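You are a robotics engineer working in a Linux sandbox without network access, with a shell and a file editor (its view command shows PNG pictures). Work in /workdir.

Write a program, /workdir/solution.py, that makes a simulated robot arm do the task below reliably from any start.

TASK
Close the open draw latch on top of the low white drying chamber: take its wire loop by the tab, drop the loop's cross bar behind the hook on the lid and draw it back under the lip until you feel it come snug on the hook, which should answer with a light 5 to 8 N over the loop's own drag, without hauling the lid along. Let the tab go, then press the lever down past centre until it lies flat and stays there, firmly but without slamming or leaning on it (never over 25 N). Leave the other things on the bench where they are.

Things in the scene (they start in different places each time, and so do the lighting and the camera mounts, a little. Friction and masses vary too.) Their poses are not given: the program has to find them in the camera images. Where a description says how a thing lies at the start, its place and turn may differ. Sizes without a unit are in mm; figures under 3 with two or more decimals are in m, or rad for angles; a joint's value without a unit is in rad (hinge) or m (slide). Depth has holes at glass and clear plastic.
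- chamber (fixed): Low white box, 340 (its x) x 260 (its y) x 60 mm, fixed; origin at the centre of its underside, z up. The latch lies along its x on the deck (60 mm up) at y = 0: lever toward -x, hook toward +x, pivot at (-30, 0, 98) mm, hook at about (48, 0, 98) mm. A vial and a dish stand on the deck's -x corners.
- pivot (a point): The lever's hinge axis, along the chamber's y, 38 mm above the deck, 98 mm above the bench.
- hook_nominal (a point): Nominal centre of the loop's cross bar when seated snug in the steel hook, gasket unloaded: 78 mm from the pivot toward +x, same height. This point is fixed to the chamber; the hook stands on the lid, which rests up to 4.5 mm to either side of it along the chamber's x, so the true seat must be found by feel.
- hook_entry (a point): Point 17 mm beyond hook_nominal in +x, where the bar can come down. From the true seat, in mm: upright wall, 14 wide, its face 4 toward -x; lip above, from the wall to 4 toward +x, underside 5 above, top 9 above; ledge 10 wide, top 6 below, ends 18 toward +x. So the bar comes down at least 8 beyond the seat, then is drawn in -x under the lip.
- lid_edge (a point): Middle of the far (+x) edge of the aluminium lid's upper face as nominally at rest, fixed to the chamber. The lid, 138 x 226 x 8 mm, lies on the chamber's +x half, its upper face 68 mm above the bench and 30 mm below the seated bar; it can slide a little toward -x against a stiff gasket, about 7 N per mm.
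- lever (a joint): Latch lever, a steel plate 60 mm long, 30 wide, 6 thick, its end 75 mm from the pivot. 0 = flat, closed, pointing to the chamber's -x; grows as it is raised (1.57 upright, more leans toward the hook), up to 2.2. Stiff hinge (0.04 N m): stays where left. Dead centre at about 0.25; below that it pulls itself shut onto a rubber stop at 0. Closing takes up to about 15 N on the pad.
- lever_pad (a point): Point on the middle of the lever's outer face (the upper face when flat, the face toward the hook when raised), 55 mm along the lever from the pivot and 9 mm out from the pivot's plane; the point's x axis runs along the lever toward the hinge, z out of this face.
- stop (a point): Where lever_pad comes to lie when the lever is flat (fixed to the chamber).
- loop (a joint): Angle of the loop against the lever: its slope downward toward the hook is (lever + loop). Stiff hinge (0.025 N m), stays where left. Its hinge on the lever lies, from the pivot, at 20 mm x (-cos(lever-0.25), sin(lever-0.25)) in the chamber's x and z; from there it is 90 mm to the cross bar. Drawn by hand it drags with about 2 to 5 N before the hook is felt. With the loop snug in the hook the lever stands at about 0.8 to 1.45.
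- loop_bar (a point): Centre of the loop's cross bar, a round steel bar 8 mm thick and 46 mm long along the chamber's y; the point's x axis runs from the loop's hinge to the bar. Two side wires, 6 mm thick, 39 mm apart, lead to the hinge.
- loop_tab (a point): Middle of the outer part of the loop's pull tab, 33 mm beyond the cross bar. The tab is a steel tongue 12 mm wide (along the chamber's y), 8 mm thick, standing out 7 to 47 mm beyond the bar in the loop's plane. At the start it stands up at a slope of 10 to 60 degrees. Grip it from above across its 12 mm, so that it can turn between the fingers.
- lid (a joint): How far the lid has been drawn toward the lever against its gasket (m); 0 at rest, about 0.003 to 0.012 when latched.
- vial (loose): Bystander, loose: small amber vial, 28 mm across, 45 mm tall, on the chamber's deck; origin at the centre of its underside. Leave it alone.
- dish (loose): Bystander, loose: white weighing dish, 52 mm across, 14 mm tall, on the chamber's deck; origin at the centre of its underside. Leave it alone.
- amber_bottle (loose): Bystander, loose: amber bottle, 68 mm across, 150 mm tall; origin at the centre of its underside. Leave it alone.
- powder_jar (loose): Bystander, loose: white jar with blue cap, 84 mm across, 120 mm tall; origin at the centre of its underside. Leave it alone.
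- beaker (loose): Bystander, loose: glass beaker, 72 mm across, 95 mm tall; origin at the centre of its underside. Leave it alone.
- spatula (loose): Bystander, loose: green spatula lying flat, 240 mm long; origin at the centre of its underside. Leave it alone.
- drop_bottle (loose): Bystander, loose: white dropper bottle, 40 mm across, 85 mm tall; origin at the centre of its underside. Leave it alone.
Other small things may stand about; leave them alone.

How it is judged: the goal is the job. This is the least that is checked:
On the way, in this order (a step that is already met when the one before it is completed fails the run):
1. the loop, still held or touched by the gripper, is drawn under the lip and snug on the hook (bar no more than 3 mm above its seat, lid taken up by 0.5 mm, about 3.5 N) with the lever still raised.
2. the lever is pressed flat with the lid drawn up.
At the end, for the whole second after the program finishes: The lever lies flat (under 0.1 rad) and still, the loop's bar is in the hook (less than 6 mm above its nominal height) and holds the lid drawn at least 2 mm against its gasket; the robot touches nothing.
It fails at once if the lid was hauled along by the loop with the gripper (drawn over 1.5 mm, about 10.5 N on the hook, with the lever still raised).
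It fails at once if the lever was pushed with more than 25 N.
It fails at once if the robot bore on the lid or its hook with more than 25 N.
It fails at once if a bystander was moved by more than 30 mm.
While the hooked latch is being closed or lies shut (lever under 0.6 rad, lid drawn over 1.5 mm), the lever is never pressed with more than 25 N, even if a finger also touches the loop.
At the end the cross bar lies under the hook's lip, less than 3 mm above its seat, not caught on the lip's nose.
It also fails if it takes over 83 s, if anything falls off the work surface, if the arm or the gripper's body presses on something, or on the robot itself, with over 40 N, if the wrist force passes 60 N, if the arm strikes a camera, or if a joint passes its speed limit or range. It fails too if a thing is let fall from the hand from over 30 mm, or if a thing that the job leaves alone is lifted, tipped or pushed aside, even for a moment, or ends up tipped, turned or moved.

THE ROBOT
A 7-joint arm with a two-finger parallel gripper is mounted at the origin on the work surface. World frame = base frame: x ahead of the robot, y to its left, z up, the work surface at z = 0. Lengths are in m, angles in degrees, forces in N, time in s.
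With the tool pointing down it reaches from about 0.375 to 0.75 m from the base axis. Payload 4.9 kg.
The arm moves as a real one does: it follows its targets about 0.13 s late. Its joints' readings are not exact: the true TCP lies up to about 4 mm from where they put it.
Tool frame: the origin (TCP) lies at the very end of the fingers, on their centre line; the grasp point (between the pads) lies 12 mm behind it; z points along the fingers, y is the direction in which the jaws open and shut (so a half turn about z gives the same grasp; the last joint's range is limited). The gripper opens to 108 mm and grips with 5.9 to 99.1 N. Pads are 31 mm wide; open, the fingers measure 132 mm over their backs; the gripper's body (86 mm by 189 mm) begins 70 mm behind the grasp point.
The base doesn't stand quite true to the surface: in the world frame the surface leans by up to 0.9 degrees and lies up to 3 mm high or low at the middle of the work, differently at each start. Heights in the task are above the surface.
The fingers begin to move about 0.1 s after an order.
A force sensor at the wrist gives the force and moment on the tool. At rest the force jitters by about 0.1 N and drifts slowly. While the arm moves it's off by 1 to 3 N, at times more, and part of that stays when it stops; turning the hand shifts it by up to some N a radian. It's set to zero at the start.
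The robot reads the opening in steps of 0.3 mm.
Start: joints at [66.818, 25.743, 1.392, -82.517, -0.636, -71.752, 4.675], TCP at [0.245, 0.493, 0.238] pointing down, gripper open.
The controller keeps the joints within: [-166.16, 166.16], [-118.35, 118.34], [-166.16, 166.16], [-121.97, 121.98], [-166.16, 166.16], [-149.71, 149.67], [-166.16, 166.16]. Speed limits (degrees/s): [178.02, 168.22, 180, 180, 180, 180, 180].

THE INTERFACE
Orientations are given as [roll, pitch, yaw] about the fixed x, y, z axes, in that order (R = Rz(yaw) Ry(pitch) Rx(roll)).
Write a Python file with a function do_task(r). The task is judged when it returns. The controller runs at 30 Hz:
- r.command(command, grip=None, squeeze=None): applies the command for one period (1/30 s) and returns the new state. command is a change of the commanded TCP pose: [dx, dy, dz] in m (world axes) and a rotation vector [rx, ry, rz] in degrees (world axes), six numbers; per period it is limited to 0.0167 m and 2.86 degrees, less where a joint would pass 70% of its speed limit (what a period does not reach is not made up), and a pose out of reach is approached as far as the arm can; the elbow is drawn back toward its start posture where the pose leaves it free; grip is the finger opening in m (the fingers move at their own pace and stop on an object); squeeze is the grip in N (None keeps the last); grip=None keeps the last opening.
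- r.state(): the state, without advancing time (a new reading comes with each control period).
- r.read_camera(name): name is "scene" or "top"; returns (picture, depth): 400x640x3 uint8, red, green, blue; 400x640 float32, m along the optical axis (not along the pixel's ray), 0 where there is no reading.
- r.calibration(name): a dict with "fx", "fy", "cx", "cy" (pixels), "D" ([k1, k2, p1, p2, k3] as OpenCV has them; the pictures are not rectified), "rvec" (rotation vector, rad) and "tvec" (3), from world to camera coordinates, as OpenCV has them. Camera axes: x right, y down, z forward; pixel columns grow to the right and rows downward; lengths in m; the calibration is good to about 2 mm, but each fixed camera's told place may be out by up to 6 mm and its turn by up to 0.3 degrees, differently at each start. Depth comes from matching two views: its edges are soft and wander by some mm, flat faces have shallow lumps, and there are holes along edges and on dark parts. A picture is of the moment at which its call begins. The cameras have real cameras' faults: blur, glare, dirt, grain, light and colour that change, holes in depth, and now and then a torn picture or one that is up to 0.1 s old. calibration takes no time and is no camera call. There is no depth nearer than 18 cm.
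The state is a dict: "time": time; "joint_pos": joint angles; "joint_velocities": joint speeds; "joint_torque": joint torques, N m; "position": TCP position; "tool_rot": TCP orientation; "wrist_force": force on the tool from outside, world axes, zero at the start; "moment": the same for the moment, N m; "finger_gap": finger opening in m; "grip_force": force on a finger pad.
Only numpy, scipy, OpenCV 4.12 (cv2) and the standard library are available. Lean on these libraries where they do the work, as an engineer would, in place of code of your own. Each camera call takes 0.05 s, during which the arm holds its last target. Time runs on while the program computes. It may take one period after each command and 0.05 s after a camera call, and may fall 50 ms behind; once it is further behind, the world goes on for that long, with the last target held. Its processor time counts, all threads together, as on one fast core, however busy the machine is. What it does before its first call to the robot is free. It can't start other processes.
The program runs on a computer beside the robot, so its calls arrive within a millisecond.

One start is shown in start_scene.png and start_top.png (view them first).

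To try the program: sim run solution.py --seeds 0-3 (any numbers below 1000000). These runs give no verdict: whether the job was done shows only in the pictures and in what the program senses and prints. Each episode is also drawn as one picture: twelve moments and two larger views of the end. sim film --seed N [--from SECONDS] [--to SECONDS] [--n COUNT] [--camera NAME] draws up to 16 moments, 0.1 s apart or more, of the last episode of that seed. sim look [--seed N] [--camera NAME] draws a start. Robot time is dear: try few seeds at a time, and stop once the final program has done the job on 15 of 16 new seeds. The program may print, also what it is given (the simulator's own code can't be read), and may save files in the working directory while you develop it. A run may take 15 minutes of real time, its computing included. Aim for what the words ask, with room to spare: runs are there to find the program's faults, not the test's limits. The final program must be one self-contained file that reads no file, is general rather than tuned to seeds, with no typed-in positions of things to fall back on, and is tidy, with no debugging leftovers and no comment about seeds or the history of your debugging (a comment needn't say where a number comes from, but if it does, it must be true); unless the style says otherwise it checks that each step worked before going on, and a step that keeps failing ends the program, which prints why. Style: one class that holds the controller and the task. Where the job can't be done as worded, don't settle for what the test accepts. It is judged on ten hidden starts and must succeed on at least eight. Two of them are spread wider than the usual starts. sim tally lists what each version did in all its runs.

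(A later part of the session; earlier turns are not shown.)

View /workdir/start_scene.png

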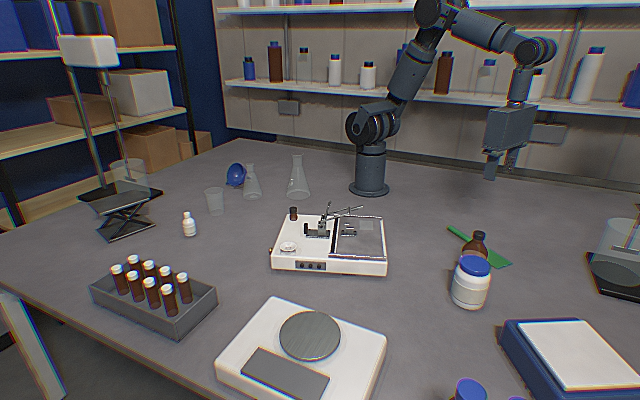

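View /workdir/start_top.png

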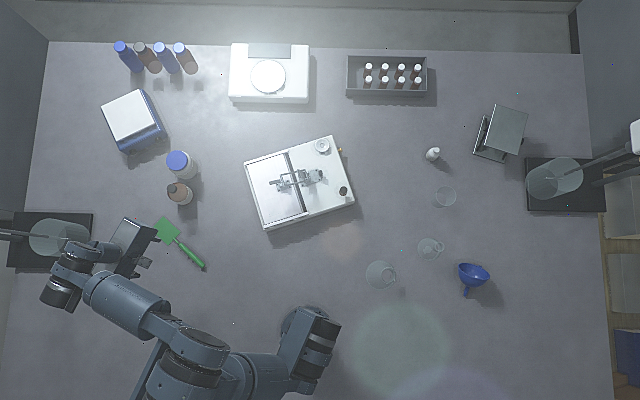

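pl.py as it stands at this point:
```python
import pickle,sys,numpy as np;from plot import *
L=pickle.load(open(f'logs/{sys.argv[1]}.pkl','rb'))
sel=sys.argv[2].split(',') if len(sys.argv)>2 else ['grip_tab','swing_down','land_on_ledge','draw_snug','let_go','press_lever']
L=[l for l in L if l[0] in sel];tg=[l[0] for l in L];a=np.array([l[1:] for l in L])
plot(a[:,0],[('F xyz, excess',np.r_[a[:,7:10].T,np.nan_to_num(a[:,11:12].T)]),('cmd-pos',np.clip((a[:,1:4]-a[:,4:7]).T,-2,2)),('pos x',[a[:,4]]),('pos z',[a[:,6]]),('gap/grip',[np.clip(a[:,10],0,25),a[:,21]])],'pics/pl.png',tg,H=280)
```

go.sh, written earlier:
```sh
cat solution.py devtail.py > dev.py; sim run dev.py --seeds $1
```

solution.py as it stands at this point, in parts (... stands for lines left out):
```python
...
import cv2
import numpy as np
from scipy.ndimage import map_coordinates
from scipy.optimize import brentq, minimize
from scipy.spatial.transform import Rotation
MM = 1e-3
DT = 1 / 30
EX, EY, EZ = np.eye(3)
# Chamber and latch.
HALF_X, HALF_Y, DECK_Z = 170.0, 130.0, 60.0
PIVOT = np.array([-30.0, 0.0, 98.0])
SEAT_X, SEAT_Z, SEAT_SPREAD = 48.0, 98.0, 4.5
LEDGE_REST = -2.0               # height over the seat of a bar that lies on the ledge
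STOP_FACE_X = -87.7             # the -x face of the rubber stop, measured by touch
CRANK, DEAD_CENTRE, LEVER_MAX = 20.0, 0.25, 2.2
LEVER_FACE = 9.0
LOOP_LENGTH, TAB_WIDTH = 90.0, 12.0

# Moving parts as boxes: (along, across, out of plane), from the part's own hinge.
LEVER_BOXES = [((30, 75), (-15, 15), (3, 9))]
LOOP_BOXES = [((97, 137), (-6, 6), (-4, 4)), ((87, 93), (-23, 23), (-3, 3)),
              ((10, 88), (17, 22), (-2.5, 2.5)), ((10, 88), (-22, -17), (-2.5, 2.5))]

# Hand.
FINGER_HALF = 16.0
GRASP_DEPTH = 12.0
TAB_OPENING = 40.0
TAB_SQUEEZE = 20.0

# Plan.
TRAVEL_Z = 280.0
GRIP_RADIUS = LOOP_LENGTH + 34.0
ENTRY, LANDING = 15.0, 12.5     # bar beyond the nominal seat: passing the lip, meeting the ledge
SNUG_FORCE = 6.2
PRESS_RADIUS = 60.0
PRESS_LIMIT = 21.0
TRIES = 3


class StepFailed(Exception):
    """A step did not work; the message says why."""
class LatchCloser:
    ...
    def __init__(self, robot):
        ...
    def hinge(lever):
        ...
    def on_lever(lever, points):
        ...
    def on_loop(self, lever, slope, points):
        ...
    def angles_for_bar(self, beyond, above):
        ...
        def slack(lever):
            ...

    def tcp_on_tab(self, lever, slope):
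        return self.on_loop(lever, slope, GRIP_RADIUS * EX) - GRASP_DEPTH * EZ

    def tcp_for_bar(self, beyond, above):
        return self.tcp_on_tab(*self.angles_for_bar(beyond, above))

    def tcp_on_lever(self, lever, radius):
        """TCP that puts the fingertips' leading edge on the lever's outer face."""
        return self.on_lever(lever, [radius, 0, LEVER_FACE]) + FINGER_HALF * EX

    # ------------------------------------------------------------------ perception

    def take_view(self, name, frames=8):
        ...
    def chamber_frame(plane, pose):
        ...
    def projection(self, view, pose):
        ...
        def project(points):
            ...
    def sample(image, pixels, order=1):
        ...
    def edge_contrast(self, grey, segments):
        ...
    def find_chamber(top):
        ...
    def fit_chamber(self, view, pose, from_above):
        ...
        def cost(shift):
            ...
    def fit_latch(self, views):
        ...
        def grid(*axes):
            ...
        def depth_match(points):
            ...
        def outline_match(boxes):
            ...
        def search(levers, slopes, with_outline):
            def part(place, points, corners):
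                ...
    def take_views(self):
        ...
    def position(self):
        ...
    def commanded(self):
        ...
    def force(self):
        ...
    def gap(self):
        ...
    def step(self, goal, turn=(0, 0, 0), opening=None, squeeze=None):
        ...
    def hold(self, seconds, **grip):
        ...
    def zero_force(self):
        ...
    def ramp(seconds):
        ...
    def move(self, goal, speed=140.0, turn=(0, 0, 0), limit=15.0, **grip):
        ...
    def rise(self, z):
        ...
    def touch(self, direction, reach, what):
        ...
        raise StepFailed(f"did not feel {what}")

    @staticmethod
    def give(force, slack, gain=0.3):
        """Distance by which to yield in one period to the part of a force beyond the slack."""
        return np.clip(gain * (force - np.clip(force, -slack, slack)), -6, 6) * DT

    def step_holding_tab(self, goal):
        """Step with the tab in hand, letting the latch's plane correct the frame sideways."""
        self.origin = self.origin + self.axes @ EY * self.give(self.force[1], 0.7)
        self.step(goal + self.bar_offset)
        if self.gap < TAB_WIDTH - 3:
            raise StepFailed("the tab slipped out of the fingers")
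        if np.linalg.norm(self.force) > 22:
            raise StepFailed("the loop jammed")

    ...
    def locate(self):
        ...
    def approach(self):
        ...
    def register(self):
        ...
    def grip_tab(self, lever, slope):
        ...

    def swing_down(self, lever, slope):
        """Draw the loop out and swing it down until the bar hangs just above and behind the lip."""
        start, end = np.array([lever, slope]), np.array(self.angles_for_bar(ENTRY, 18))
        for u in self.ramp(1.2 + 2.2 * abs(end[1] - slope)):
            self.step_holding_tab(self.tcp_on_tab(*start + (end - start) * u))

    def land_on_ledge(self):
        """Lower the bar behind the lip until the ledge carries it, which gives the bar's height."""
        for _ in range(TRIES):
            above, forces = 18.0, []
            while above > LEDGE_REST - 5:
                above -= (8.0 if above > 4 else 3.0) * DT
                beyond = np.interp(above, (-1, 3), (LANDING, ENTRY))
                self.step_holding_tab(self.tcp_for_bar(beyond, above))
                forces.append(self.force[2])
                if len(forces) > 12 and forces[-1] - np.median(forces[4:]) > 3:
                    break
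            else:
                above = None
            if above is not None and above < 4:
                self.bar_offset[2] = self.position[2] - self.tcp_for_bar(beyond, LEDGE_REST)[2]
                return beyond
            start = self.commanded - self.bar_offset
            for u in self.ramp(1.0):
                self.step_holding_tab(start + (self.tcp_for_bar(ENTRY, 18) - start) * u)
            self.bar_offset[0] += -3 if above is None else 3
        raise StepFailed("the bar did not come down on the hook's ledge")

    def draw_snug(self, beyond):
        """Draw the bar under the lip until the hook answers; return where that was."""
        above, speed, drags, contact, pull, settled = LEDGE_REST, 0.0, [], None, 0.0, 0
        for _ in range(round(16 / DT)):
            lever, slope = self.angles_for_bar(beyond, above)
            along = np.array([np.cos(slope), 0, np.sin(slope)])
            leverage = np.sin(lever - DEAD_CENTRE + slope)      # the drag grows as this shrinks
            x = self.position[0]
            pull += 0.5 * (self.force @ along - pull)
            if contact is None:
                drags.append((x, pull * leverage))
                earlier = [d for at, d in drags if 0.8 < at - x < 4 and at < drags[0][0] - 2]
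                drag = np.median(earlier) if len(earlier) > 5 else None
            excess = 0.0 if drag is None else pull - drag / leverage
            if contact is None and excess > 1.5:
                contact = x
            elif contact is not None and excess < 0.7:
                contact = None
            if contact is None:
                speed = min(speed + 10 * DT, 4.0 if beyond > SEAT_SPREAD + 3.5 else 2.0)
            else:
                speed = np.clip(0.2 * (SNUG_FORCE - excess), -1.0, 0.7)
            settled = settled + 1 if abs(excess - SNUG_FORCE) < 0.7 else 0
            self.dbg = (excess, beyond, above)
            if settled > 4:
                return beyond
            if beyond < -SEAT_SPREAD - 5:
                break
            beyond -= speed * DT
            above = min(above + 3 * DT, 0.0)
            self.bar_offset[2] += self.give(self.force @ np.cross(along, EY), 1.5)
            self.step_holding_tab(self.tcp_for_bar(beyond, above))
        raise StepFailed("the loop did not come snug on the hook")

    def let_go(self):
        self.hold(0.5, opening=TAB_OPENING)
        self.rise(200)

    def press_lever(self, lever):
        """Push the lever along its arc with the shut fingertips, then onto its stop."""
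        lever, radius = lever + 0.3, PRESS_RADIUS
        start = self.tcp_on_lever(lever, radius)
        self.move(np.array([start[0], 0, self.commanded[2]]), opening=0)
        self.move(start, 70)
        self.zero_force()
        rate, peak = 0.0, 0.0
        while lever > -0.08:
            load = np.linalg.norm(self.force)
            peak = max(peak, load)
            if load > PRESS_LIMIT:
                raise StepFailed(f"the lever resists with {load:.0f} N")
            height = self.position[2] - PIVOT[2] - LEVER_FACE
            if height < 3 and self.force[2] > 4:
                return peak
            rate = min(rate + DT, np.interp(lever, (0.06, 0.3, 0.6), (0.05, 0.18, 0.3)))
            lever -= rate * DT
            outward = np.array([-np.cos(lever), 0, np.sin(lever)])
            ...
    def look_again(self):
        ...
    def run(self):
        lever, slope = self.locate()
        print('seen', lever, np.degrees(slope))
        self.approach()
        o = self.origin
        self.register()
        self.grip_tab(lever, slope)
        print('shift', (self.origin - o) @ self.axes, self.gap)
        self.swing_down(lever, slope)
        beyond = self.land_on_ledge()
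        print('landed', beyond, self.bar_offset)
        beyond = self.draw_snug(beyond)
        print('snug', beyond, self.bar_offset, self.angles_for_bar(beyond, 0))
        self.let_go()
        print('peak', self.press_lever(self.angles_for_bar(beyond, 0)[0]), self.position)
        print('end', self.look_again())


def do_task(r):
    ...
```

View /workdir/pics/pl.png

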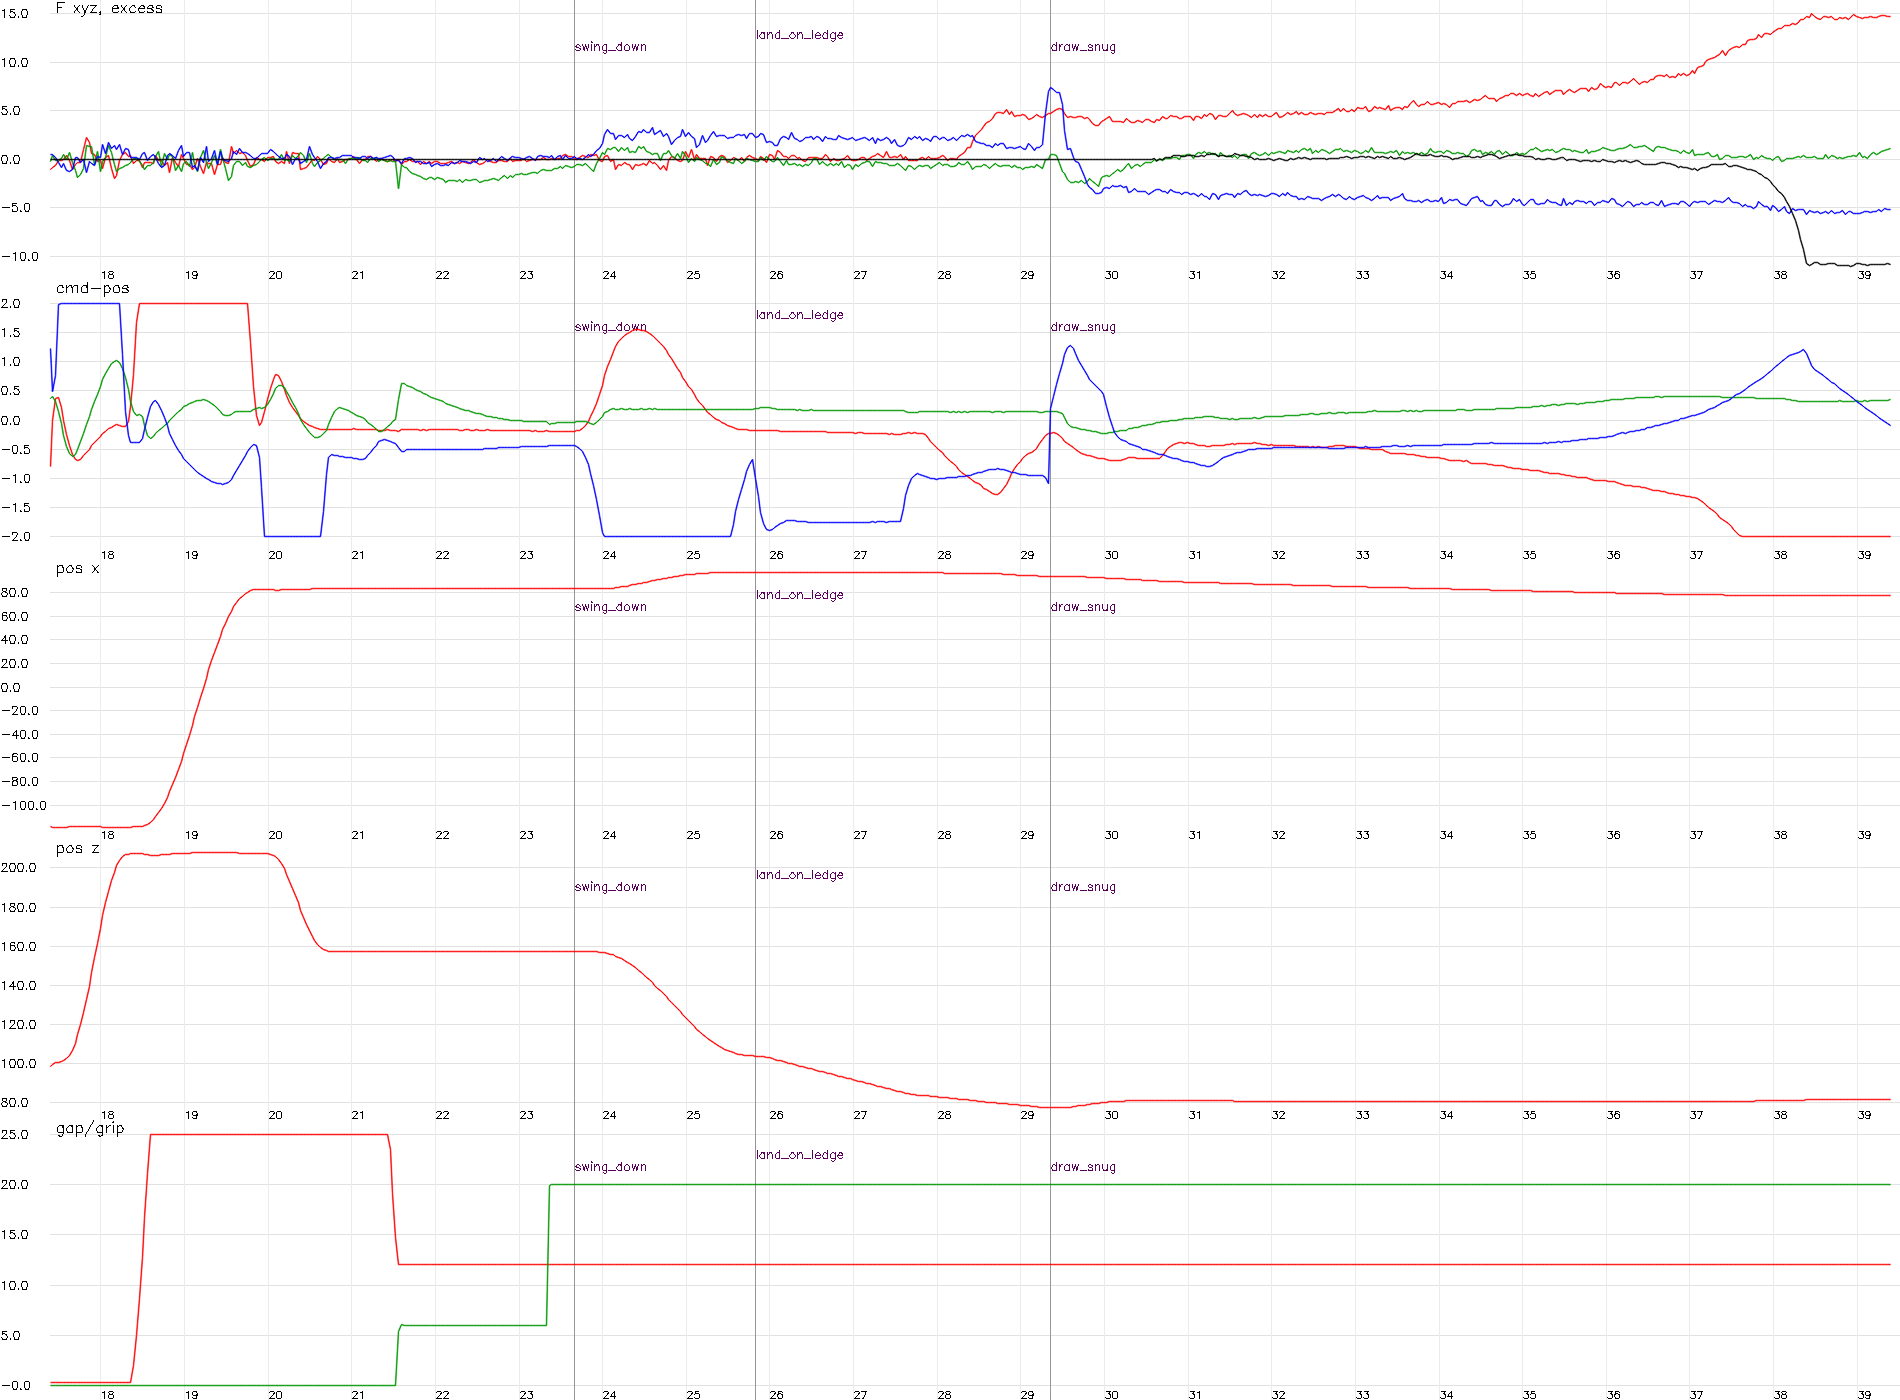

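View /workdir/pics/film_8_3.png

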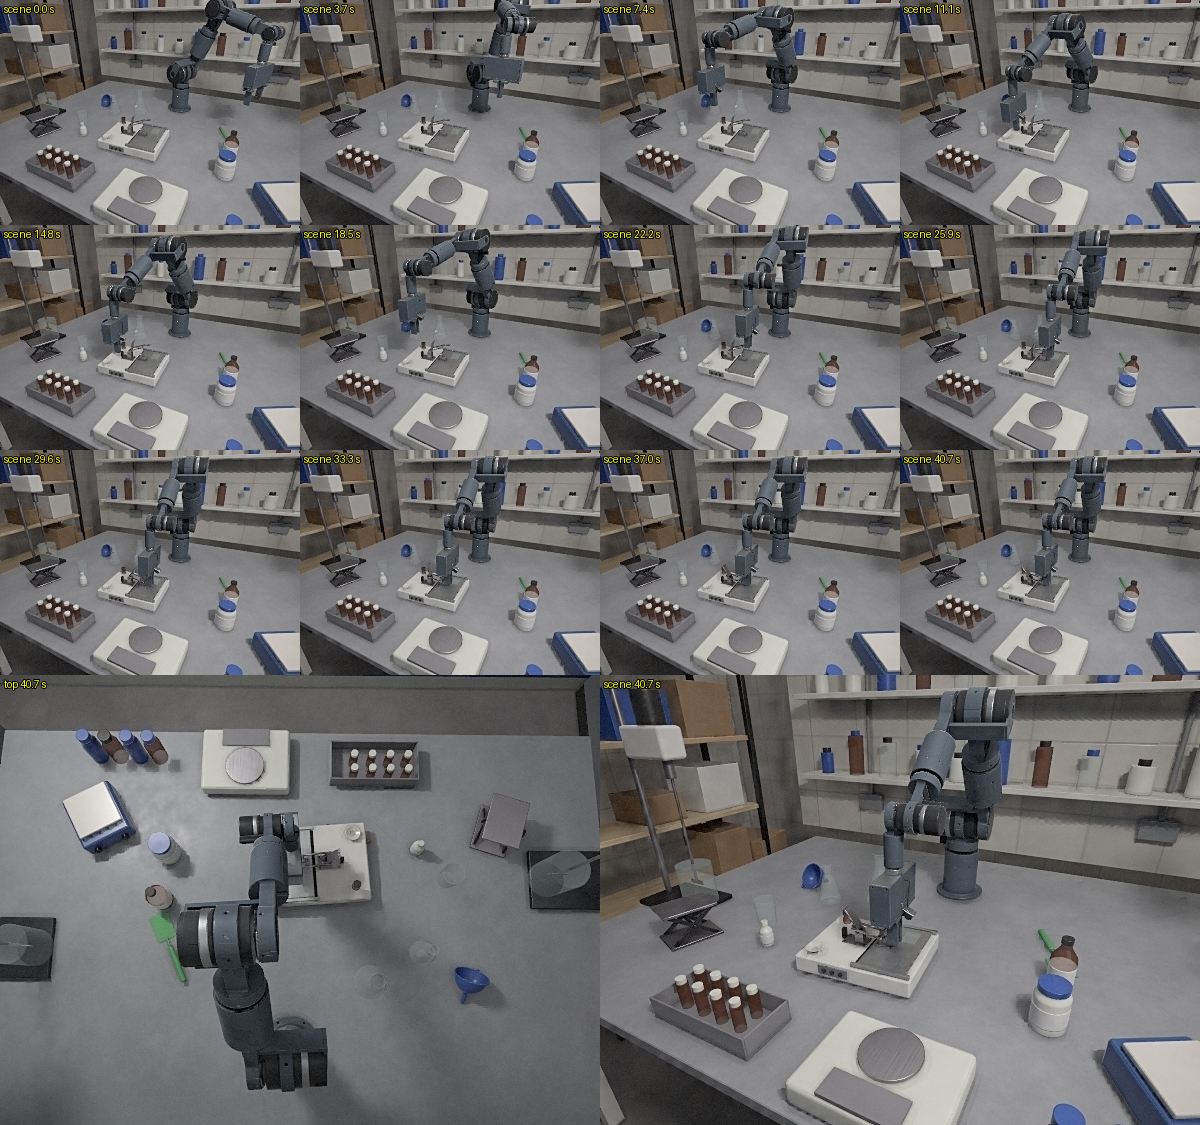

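```bash
cd /workdir; cat > dr.py <<'E'
import pickle,sys,numpy as np
from solution import *
c=LatchCloser.__new__(LatchCloser)
L=pickle.load(open(f'logs/{sys.argv[1]}.pkl','rb'))
a=np.array([l[1:] for l in L if l[0] in('draw_snug',)]); n=int(sys.argv[2])
x0=c.tcp_for_bar(0,0)[0]
for i in range(0,len(a)-n+1,n):
    r=a[i:i+n].mean(0); b=r[4]-x0; l,s=c.angles_for_bar(b,0); al=np.array([np.cos(s),0,np.sin(s)]); F=r[7:10]
    print(f't{r[0]:.1f} b{b:6.2f} cmd{r[12]:6.2f} lever{l:.2f} dz{r[6]-c.tcp_for_bar(b,0)[2]:5.2f} pull{F@al:5.1f} perp{F@np.cross(al,EY):5.1f} Fy{F[1]:5.1f} p*lev{F@al*np.sin(l-.25+s):5.2f} ex{r[11]:5.1f} My{r[19]:.3f}')
E
python3 dr.py 873 6; python3 -c "
import pickle,numpy as np
np.set_printoptions(precision=3,suppress=True,linewidth=200)
L=pickle.load(open('logs/873.pkl','rb'));a=np.array([l[1:] for l in L if l[0] in('land_on_ledge',)]);print(a[::6][:,[0,4,6,7,8,9,18,19,20]]);print(a[-6:][:,[0,4,6,7,8,9,18,19,20]])"
```

```text
t29.4 b 12.31 cmd 12.40 lever1.95 dz-0.85 pull  3.5 perp  7.1 Fy -0.3 p*lev 3.50 ex  0.0 My-0.727
t29.6 b 12.11 cmd 11.93 lever1.94 dz-0.31 pull  4.2 perp  1.1 Fy -2.3 p*lev 4.20 ex  0.0 My-0.745
t29.8 b 11.52 cmd 11.17 lever1.91 dz 0.96 pull  4.4 perp -1.9 Fy -2.4 p*lev 4.40 ex  0.0 My-1.069
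t30.0 b 10.82 cmd 10.37 lever1.87 dz 2.05 pull  4.6 perp -2.0 Fy -1.6 p*lev 4.53 ex  0.0 My-1.126
t30.2 b 10.01 cmd  9.57 lever1.83 dz 2.57 pull  4.5 perp -2.0 Fy -0.9 p*lev 4.39 ex  0.0 My-1.129
t30.4 b  9.19 cmd  8.77 lever1.79 dz 2.66 pull  4.6 perp -2.3 Fy -0.5 p*lev 4.42 ex  0.0 My-1.152
t30.6 b  8.41 cmd  8.00 lever1.75 dz 2.71 pull  4.7 perp -2.2 Fy -0.1 p*lev 4.46 ex  0.0 My-1.188
t30.8 b  7.74 cmd  7.53 lever1.72 dz 2.74 pull  5.0 perp -2.4 Fy  0.2 p*lev 4.70 ex  0.3 My-1.199
t31.0 b  7.33 cmd  7.13 lever1.70 dz 2.76 pull  5.0 perp -2.5 Fy  0.5 p*lev 4.74 ex  0.3 My-1.219
t31.2 b  6.97 cmd  6.73 lever1.68 dz 2.74 pull  5.2 perp -2.7 Fy  0.7 p*lev 4.83 ex  0.5 My-1.249
t31.4 b  6.55 cmd  6.33 lever1.66 dz 2.54 pull  5.3 perp -2.6 Fy  0.4 p*lev 4.91 ex  0.4 My-1.239
t31.6 b  6.14 cmd  5.93 lever1.64 dz 2.38 pull  5.3 perp -2.4 Fy  0.3 p*lev 4.86 ex  0.4 My-1.237
t31.8 b  5.75 cmd  5.53 lever1.61 dz 2.27 pull  5.2 perp -2.6 Fy  0.6 p*lev 4.71 ex  0.0 My-1.245
t32.0 b  5.38 cmd  5.13 lever1.59 dz 2.20 pull  5.2 perp -2.5 Fy  0.7 p*lev 4.67 ex -0.0 My-1.273
t32.2 b  5.00 cmd  4.73 lever1.57 dz 2.13 pull  5.4 perp -2.6 Fy  0.8 p*lev 4.87 ex  0.0 My-1.311
t32.4 b  4.63 cmd  4.33 lever1.55 dz 2.06 pull  5.5 perp -2.9 Fy  1.0 p*lev 4.84 ex  0.1 My-1.355
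t32.6 b  4.25 cmd  3.93 lever1.53 dz 1.98 pull  5.5 perp -2.8 Fy  0.8 p*lev 4.83 ex  0.1 My-1.384
t32.8 b  3.84 cmd  3.53 lever1.51 dz 1.92 pull  5.8 perp -2.7 Fy  0.9 p*lev 4.98 ex  0.2 My-1.402
t33.0 b  3.48 cmd  3.13 lever1.49 dz 1.84 pull  5.9 perp -2.7 Fy  0.8 p*lev 5.07 ex  0.2 My-1.437
t33.2 b  3.13 cmd  2.73 lever1.47 dz 1.77 pull  5.9 perp -2.8 Fy  0.8 p*lev 5.01 ex  0.2 My-1.447
t33.4 b  2.80 cmd  2.33 lever1.45 dz 1.69 pull  6.0 perp -2.8 Fy  0.7 p*lev 5.01 ex  0.2 My-1.489
t33.6 b  2.44 cmd  1.93 lever1.43 dz 1.62 pull  6.3 perp -2.9 Fy  0.7 p*lev 5.20 ex  0.2 My-1.512
t33.8 b  2.10 cmd  1.53 lever1.41 dz 1.54 pull  6.4 perp -3.0 Fy  0.7 p*lev 5.24 ex  0.4 My-1.544
t34.0 b  1.74 cmd  1.13 lever1.39 dz 1.46 pull  6.4 perp -3.0 Fy  0.8 p*lev 5.16 ex  0.3 My-1.587
t34.2 b  1.40 cmd  0.73 lever1.37 dz 1.38 pull  6.6 perp -3.1 Fy  0.6 p*lev 5.27 ex  0.2 My-1.610
t34.4 b  1.06 cmd  0.33 lever1.34 dz 1.29 pull  6.8 perp -2.8 Fy  0.8 p*lev 5.31 ex  0.3 My-1.642
t34.6 b  0.71 cmd -0.07 lever1.32 dz 1.21 pull  7.0 perp -3.2 Fy  0.7 p*lev 5.40 ex  0.4 My-1.685
t34.8 b  0.37 cmd -0.47 lever1.30 dz 1.14 pull  7.4 perp -3.1 Fy  0.6 p*lev 5.56 ex  0.4 My-1.726
t35.0 b  0.03 cmd -0.87 lever1.28 dz 1.08 pull  7.4 perp -3.0 Fy  0.8 p*lev 5.47 ex  0.3 My-1.762
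t35.2 b -0.31 cmd -1.27 lever1.26 dz 1.00 pull  7.5 perp -3.1 Fy  1.0 p*lev 5.44 ex  0.1 My-1.812
t35.4 b -0.64 cmd -1.67 lever1.23 dz 0.92 pull  7.7 perp -3.1 Fy  1.0 p*lev 5.52 ex  0.1 My-1.859
t35.6 b -0.97 cmd -2.07 lever1.21 dz 0.84 pull  7.8 perp -3.0 Fy  0.8 p*lev 5.47 ex -0.1 My-1.897
t35.8 b -1.30 cmd -2.47 lever1.19 dz 0.76 pull  8.0 perp -3.1 Fy  0.9 p*lev 5.51 ex -0.2 My-1.955
t36.0 b -1.64 cmd -2.87 lever1.16 dz 0.67 pull  8.3 perp -2.9 Fy  1.0 p*lev 5.55 ex -0.2 My-1.989
t36.2 b -1.95 cmd -3.27 lever1.14 dz 0.57 pull  8.6 perp -3.2 Fy  1.2 p*lev 5.65 ex -0.2 My-2.065
t36.4 b -2.27 cmd -3.67 lever1.11 dz 0.47 pull  8.6 perp -3.2 Fy  1.3 p*lev 5.53 ex -0.4 My-2.103
t36.6 b -2.59 cmd -4.07 lever1.09 dz 0.37 pull  9.2 perp -3.1 Fy  1.1 p*lev 5.73 ex -0.4 My-2.166
t36.8 b -2.90 cmd -4.47 lever1.07 dz 0.28 pull  9.2 perp -3.1 Fy  0.8 p*lev 5.61 ex -0.7 My-2.218
t37.0 b -3.21 cmd -4.87 lever1.04 dz 0.19 pull  9.6 perp -3.0 Fy  0.6 p*lev 5.69 ex -1.0 My-2.300
t37.2 b -3.39 cmd -5.27 lever1.02 dz 0.16 pull 10.8 perp -2.7 Fy  0.5 p*lev 6.28 ex -0.7 My-2.533
t37.4 b -3.51 cmd -5.67 lever1.01 dz 0.16 pull 11.7 perp -2.5 Fy  0.2 p*lev 6.68 ex -0.6 My-2.751
t37.6 b -3.59 cmd -6.07 lever1.01 dz 0.17 pull 12.5 perp -2.8 Fy  0.3 p*lev 7.08 ex -0.9 My-2.925
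t37.8 b -3.68 cmd -6.47 lever1.00 dz 0.18 pull 13.3 perp -2.8 Fy  0.2 p*lev 7.47 ex -1.5 My-3.087
t38.0 b -3.76 cmd -6.87 lever0.99 dz 0.21 pull 14.0 perp -3.0 Fy  0.0 p*lev 7.78 ex -3.1 My-3.250
t38.2 b -3.87 cmd -7.27 lever0.98 dz 0.34 pull 14.6 perp -3.1 Fy  0.2 p*lev 8.06 ex -6.1 My-3.403
t38.4 b -3.94 cmd -7.67 lever0.98 dz 0.66 pull 15.3 perp -3.2 Fy  0.2 p*lev 8.35 ex-10.5 My-3.550
t38.6 b -3.96 cmd -8.07 lever0.97 dz 0.73 pull 15.3 perp -3.2 Fy  0.2 p*lev 8.31 ex-10.8 My-3.580
t38.8 b -3.96 cmd -8.47 lever0.97 dz 0.73 pull 15.2 perp -3.2 Fy  0.2 p*lev 8.27 ex-10.9 My-3.578
t39.0 b -3.96 cmd -8.87 lever0.97 dz 0.73 pull 15.3 perp -3.2 Fy  0.3 p*lev 8.36 ex-10.8 My-3.579
t39.2 b -3.96 cmd -9.27 lever0.97 dz 0.72 pull 15.3 perp -3.1 Fy  0.7 p*lev 8.36 ex-10.8 My-3.576
[[ 25.825  97.173 103.965   0.132  -0.222   2.275   0.046   0.282  -0.295]
 [ 26.025  97.148 102.647   0.374  -0.253   1.786   0.064   0.284  -0.298]
 [ 26.225  97.142 100.294   0.121  -0.51    2.093   0.017   0.275  -0.307]
 [ 26.425  97.106  98.116  -0.177  -0.519   2.235  -0.      0.286  -0.302]
 [ 26.625  97.056  95.925   0.051  -0.227   1.872  -0.024   0.284  -0.302]
 [ 26.825  97.006  93.731  -0.074  -0.583   2.437  -0.036   0.274  -0.3  ]
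 [ 27.025  96.946  91.538  -0.153  -0.519   1.932  -0.049   0.276  -0.308]
 [ 27.225  96.874  89.347   0.348  -0.703   2.268  -0.071   0.267  -0.308]
 [ 27.425  96.79   87.156   0.213  -0.614   2.053  -0.087   0.271  -0.303]
 [ 27.625  96.694  84.985   0.259  -1.151   1.659  -0.1     0.258  -0.304]
 [ 27.825  96.661  83.812   0.209  -0.699   1.993  -0.101   0.24   -0.317]
 [ 28.025  96.567  83.031   0.171  -0.343   2.008  -0.103   0.237  -0.318]
 [ 28.225  96.431  82.153  -0.006  -0.595   1.943  -0.074   0.245  -0.336]
 [ 28.425  96.237  81.261   1.837  -0.996   2.427  -0.078  -0.075  -0.331]
 [ 28.625  95.999  80.336   3.859  -0.923   1.392  -0.101  -0.548  -0.334]
 [ 28.825  95.451  79.508   5.144  -0.578   1.109  -0.111  -0.698  -0.332]
 [ 29.025  94.577  78.739   4.605  -1.087   1.166  -0.138  -0.633  -0.309]
 [ 29.225  93.976  77.914   4.432  -0.716   1.202  -0.149  -0.618  -0.314]]
[[29.158 94.156 78.197  4.426 -0.847  0.963 -0.133 -0.623 -0.314]
 [29.192 94.066 78.061  4.579 -0.565  1.269 -0.155 -0.619 -0.318]
 [29.225 93.976 77.914  4.432 -0.716  1.202 -0.149 -0.618 -0.314]
 [29.258 93.894 77.786  4.286 -0.899  1.527 -0.15  -0.608 -0.31 ]
 [29.292 93.82  77.678  4.563  0.004  4.693 -0.027 -0.667 -0.311]
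 [29.325 93.767 77.643  4.725  0.033  6.975  0.012 -0.676 -0.327]]
```

```bash
cd /workdir; python3 - <<'E'
s=open('solution.py').read()
a=s.index("    def land_on_ledge"); b=s.index("    def let_go")
s=s[:a]+'''    def land_on_ledge(self):
        """Lower the bar behind the lip until the ledge carries it, which gives the bar's height.

        Returns how far the bar lies beyond the nominal seat, and the force that it takes
        to turn the tab between the fingers.
        """
        for _ in range(TRIES):
            above, lifts, landed = CLEAR_OF_LIP, [], False
            while not landed and above > LEDGE_REST - 5:
                above -= (8.0 if above > 5 else 3.0) * DT
                beyond = np.interp(above, (-1, 3), (LANDING, ENTRY))
                self.step_holding_tab(self.tcp_for_bar(beyond, above))
                lifts.append(self.loop_force(beyond, above)[1])
                landed = len(lifts) > 12 and lifts[-1] - np.median(lifts[4:]) > 2.5
            if landed and above < 3:
                self.bar_offset[2] = self.position[2] - self.tcp_for_bar(beyond, LEDGE_REST)[2]
                return beyond, abs(np.median(lifts))
            start = self.commanded - self.bar_offset
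            for u in self.ramp(1.0):
                self.step_holding_tab(start + (self.tcp_for_bar(ENTRY, CLEAR_OF_LIP) - start) * u)
            self.bar_offset[0] += 3 if landed else -3       # it met the lip, or passed the ledge's end
        raise StepFailed("the bar did not come down on the hook's ledge")

    @staticmethod
    def drag_model(history):
        """The loop's own drag as a function of x, from the (x, pull) pairs of the last few mm.

        The drag grows as the crank loses leverage; its reciprocal is close to a straight line.
        """
        x, pull = np.transpose(history)
        window = (x > x[-1] + 0.6) & (x < min(x[-1] + 5.5, x[0] - 1))
        if window.sum() < 8:
            return None
        x, ease = x[window], 1 / (np.maximum(pull[window], 0) + 1)
        trend = np.clip(np.polyfit(x, ease, 1)[0] / ease.mean(), 0, 0.15) if np.ptp(x) > 2 else 0
        return lambda at: 1 / (ease.mean() * max(1 + trend * (at - x.mean()), 0.4)) - 1

    def draw_snug(self, beyond, turning_force):
        """Draw the bar under the lip until the hook answers; return its place and the answer."""
        above, speed, pull, history, drag, contact = LEDGE_REST, 0.0, 0.0, [], None, None
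        deadline = self.state["time"] + 18
        while self.state["time"] < deadline:
            x = self.position[0]
            along, lift = self.loop_force(beyond, above)
            pull += 0.5 * (along - pull)
            history.append((x, pull))
            if contact is None:
                drag = self.drag_model(history)
            excess = 0.0 if drag is None else pull - drag(x)
            if contact is None and excess > 1.5:
                contact = x + excess / GASKET_RATE
            taken_up = 0.0 if contact is None else contact - x
            found = x - self.bar_offset[0] - self.tcp_for_bar(0, 0)[0]
            if excess > SNUG_FORCE or (taken_up > MAX_TAKE_UP and excess > 4):
                if found > SEAT_SPREAD + 4:
                    raise StepFailed("the bar caught short of the hook's seat")
                print('knee', found, excess, taken_up, pull)
                return found, excess
            if excess < 0.7 or taken_up > MAX_TAKE_UP:      # only a rub
                contact = None
            if found < -SEAT_SPREAD - 4:
                break
            if contact is None:
                speed = min(speed + 10 * DT, 2.2)
            else:
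                speed = np.clip(0.3 * (SNUG_FORCE + 1 - excess), 0.4, 1.2)
            beyond -= speed * DT
            above = min(above + 3 * DT, -0.5)
            self.bar_offset[2] += self.give(lift, turning_force + 2)
            height = self.tcp_for_bar(found, above)[2]
            self.step_holding_tab(np.array([self.tcp_for_bar(0, 0)[0] + beyond, 0, height]))
        raise StepFailed("the loop did not come snug on the hook")

'''+s[b:]
s=s.replace('''    def step_holding_tab''','''    def loop_force(self, beyond, above):
        """The wrist force along the loop, outward, and across it, upward."""
        _, slope = self.angles_for_bar(beyond, above)
        c, s = np.cos(slope), np.sin(slope)
        return np.array([[c, 0, s], [-s, 0, c]]) @ self.force

    def step_holding_tab''')
s=s.replace("angles_for_bar(ENTRY, 18)","angles_for_bar(ENTRY, CLEAR_OF_LIP)").replace("SNUG_FORCE = 6.2\n","CLEAR_OF_LIP = 18.0             # bar above the seat\nSNUG_FORCE = 6.0\nMAX_TAKE_UP = 1.15\n")
s=s.replace("TAB_SQUEEZE = 20.0","TAB_SQUEEZE = 16.0").replace("LEVER_FACE = 9.0\n","LEVER_FACE = 9.0\nGASKET_RATE = 7.0               # N per mm\n")
s=s.replace("beyond = self.land_on_ledge()","beyond, turning = self.land_on_ledge()").replace("print('landed', beyond,","print('landed', beyond, turning,").replace("beyond = self.draw_snug(beyond)","beyond, _ = self.draw_snug(beyond, turning)")
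s=s.replace("    def tcp_on_lever","    def tcp_on_lever",1)
open('solution.py','w').write(s)
E
sh go.sh 3; python3 pl.py 873
```

View /workdir/pics/pl.png

```text
seed 3: ran (56.86 s, 0.39 s of it while the program computed)
  peaks (forces smoothed over 0.04 s; joint_speed as a share of its limit): {'wrist_N': 15.85, 'joint_speed': 0.29}
  printed:
    seen 1.808 24.166666666666668
    shift [ 4.17507311 -0.06746626  1.81218127] 12.06
    landed 12.5 2.040127211901683 [0.         0.         1.90723172]
    knee -4.021773545316208 6.008375981259029 0.8104680073486037 15.633182296670235
    snug -4.021773545316208 [0.         0.         2.10411751] (0.96870146468412, np.float64(-0.14683998489096595))
    peak 4.201424706143778 [-73.9262434   -0.14484872 107.11625483]
    end (np.float64(0.048000000000000015), np.float64(0.07272205216643039))
    logs/873.pkl
seed 3 drawn, picture: /workdir/pics/film_9_3.png
1 run
```

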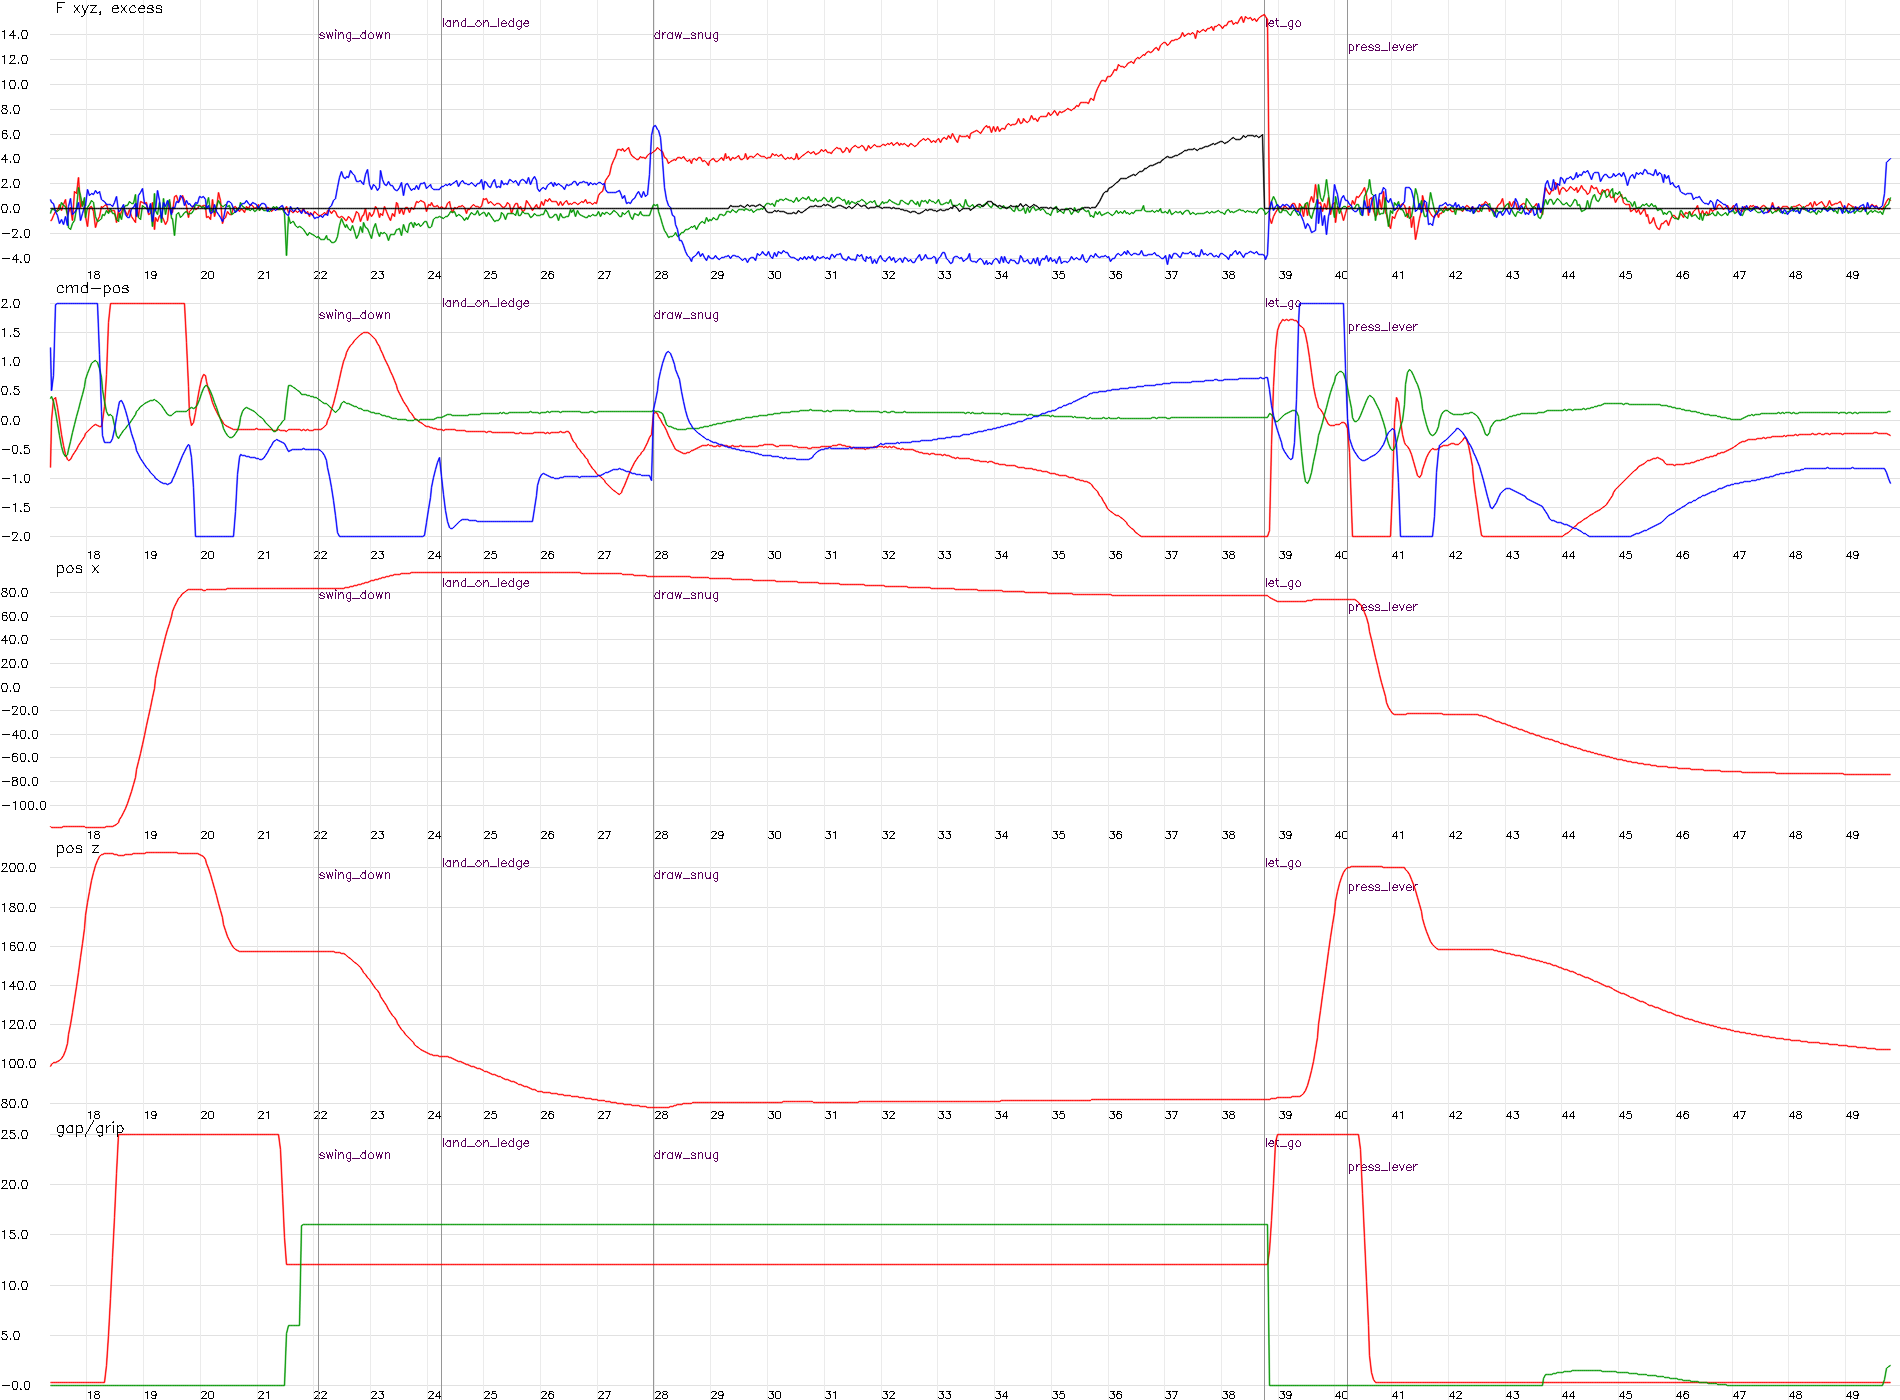

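```bash
cd /workdir; python3 dr.py 873 6 | tail -22; python3 - <<'E'
s=open('solution.py').read()
s=s.replace('''    def let_go(self):
        self.hold(0.5, opening=TAB_OPENING)
''','''    def let_go(self):
        """Ease the pull off, so that the arm does not spring, and open the fingers."""
        for _ in range(round(1.5 / DT)):
            if self.force[0] < 6:
                break
            self.step(self.commanded + 3 * DT * EX)
        self.hold(0.5, opening=TAB_OPENING)
''')
open('solution.py','w').write(s)
E
sh go.sh 0,4,5 || true
```

View /workdir/pics/film_9_3.png

```text
t34.3 b -0.41 cmd -1.19 lever1.25 dz 1.45 pull  7.3 perp -2.8 Fy  0.0 p*lev 5.31 ex  0.1 My-1.724
t34.5 b -0.81 cmd -1.63 lever1.22 dz 1.39 pull  7.6 perp -2.8 Fy -0.0 p*lev 5.41 ex  0.3 My-1.764
t34.7 b -1.22 cmd -2.07 lever1.19 dz 1.32 pull  7.8 perp -2.8 Fy -0.0 p*lev 5.37 ex  0.2 My-1.812
t34.9 b -1.63 cmd -2.51 lever1.16 dz 1.25 pull  8.0 perp -2.7 Fy -0.1 p*lev 5.41 ex  0.1 My-1.865
t35.1 b -2.02 cmd -2.95 lever1.13 dz 1.18 pull  8.2 perp -2.7 Fy -0.1 p*lev 5.38 ex  0.1 My-1.913
t35.3 b -2.42 cmd -3.39 lever1.10 dz 1.10 pull  8.5 perp -2.8 Fy -0.2 p*lev 5.37 ex -0.0 My-1.979
t35.5 b -2.81 cmd -3.83 lever1.07 dz 1.01 pull  8.8 perp -2.6 Fy -0.1 p*lev 5.38 ex -0.0 My-2.046
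t35.7 b -3.18 cmd -4.27 lever1.04 dz 0.92 pull  9.2 perp -2.5 Fy -0.4 p*lev 5.42 ex  0.1 My-2.147
t35.9 b -3.39 cmd -4.71 lever1.02 dz 0.88 pull 10.4 perp -2.2 Fy -0.4 p*lev 6.03 ex  0.8 My-2.427
t36.1 b -3.49 cmd -5.07 lever1.02 dz 0.85 pull 11.3 perp -2.2 Fy -0.3 p*lev 6.48 ex  1.8 My-2.618
t36.3 b -3.59 cmd -5.31 lever1.01 dz 0.83 pull 11.9 perp -1.8 Fy -0.3 p*lev 6.74 ex  2.4 My-2.722
t36.5 b -3.64 cmd -5.55 lever1.00 dz 0.81 pull 12.3 perp -1.8 Fy -0.2 p*lev 6.95 ex  2.8 My-2.839
t36.7 b -3.69 cmd -5.78 lever1.00 dz 0.79 pull 12.8 perp -1.7 Fy -0.1 p*lev 7.20 ex  3.2 My-2.963
t36.9 b -3.74 cmd -5.99 lever0.99 dz 0.77 pull 13.3 perp -1.8 Fy -0.2 p*lev 7.44 ex  3.7 My-3.070
t37.1 b -3.79 cmd -6.17 lever0.99 dz 0.74 pull 13.8 perp -1.8 Fy -0.3 p*lev 7.64 ex  4.1 My-3.146
t37.3 b -3.84 cmd -6.34 lever0.99 dz 0.73 pull 14.1 perp -1.6 Fy -0.3 p*lev 7.81 ex  4.4 My-3.229
t37.5 b -3.86 cmd -6.48 lever0.98 dz 0.72 pull 14.3 perp -1.5 Fy -0.3 p*lev 7.90 ex  4.8 My-3.307
t37.7 b -3.89 cmd -6.61 lever0.98 dz 0.71 pull 14.7 perp -1.5 Fy -0.3 p*lev 8.05 ex  4.9 My-3.377
t37.9 b -3.92 cmd -6.72 lever0.98 dz 0.69 pull 15.0 perp -1.5 Fy -0.2 p*lev 8.19 ex  5.2 My-3.440
t38.1 b -3.94 cmd -6.82 lever0.98 dz 0.69 pull 15.1 perp -1.5 Fy -0.2 p*lev 8.27 ex  5.4 My-3.495
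t38.3 b -3.98 cmd -6.91 lever0.97 dz 0.67 pull 15.4 perp -1.3 Fy -0.2 p*lev 8.37 ex  5.6 My-3.536
t38.5 b -4.00 cmd -6.99 lever0.97 dz 0.66 pull 15.6 perp -1.3 Fy -0.2 p*lev 8.44 ex  5.9 My-3.570
seed 0: ran (56.64 s, 0.41 s of it while the program computed)
  peaks (forces smoothed over 0.04 s; joint_speed as a share of its limit): {'wrist_N': 12.17, 'joint_speed': 0.29}
  printed:
    seen 1.816 14.666666666666666
    shift [ 3.08982626 -2.14326407 -2.15917768] 12.06
    landed 12.5 1.7551149316903896 [ 0.         0.        -1.3769483]
    knee 1.8428188169499577 6.007551809733284 0.819260636521804 12.119339188562702
    snug 1.8428188169499577 [ 0.          0.         -1.22229495] (1.3929452410211642, np.float64(-0.20359460642212823))
    peak 10.24920062618109 [-7.39549752e+01 -4.87549558e-02  1.07142728e+02]
    end (np.float64(0.0), np.float64(0.061086523819801536))
    logs/2689.pkl
seed 4: ran (59.11 s, 0.38 s of it while the program computed)
  peaks (forces smoothed over 0.04 s; joint_speed as a share of its limit): {'wrist_N': 11.58, 'joint_speed': 0.3}
  printed:
    seen 1.784 30.333333333333332
    shift [ 4.27702578 -4.95487093  0.01735022] 12.06
    landed 12.5 1.7022816739095583 [0.         0.         0.78005423]
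    knee 0.6864297740998637 6.063172240030443 0.8639790797121805 11.57014401580605
    snug 0.6864297740998637 [0.         0.         0.96097908] (1.3209865994518526, np.float64(-0.1962968211262955))
    peak 7.831921137330671 [-7.37622709e+01 -6.01787483e-02  1.07180908e+02]
    end (np.float64(0.0), np.float64(0.061086523819801536))
    logs/4851.pkl
seed 5: ran (57.51 s, 0.41 s of it while the program computed)
  peaks (forces smoothed over 0.04 s; joint_speed as a share of its limit): {'wrist_N': 14.47, 'joint_speed': 0.32}
  printed:
    seen 1.576 47.166666666666664
    shift [3.10600117 2.41436567 4.99978056] 12.06
    landed 12.833333333333323 1.9968496127132664 [0.         0.         2.77967581]
    knee -6.704995531036289 6.147429847867562 0.8547058003145196 14.171391859241348
    snug -6.704995531036289 [0.        0.        2.9204771] (0.6586104852045911, np.float64(-0.08841171097024375))
    peak 4.266599198797213 [-7.37573264e+01 -8.53319285e-02  1.07194645e+02]
    end (np.float64(0.02400000000000002), np.float64(0.07272205216643039))
    logs/2124.pkl
seed 0 drawn, picture: /workdir/pics/film_12_0.png
seed 4 drawn, picture: /workdir/pics/film_12_4.png
seed 5 drawn, picture: /workdir/pics/film_12_5.png
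3 run
```

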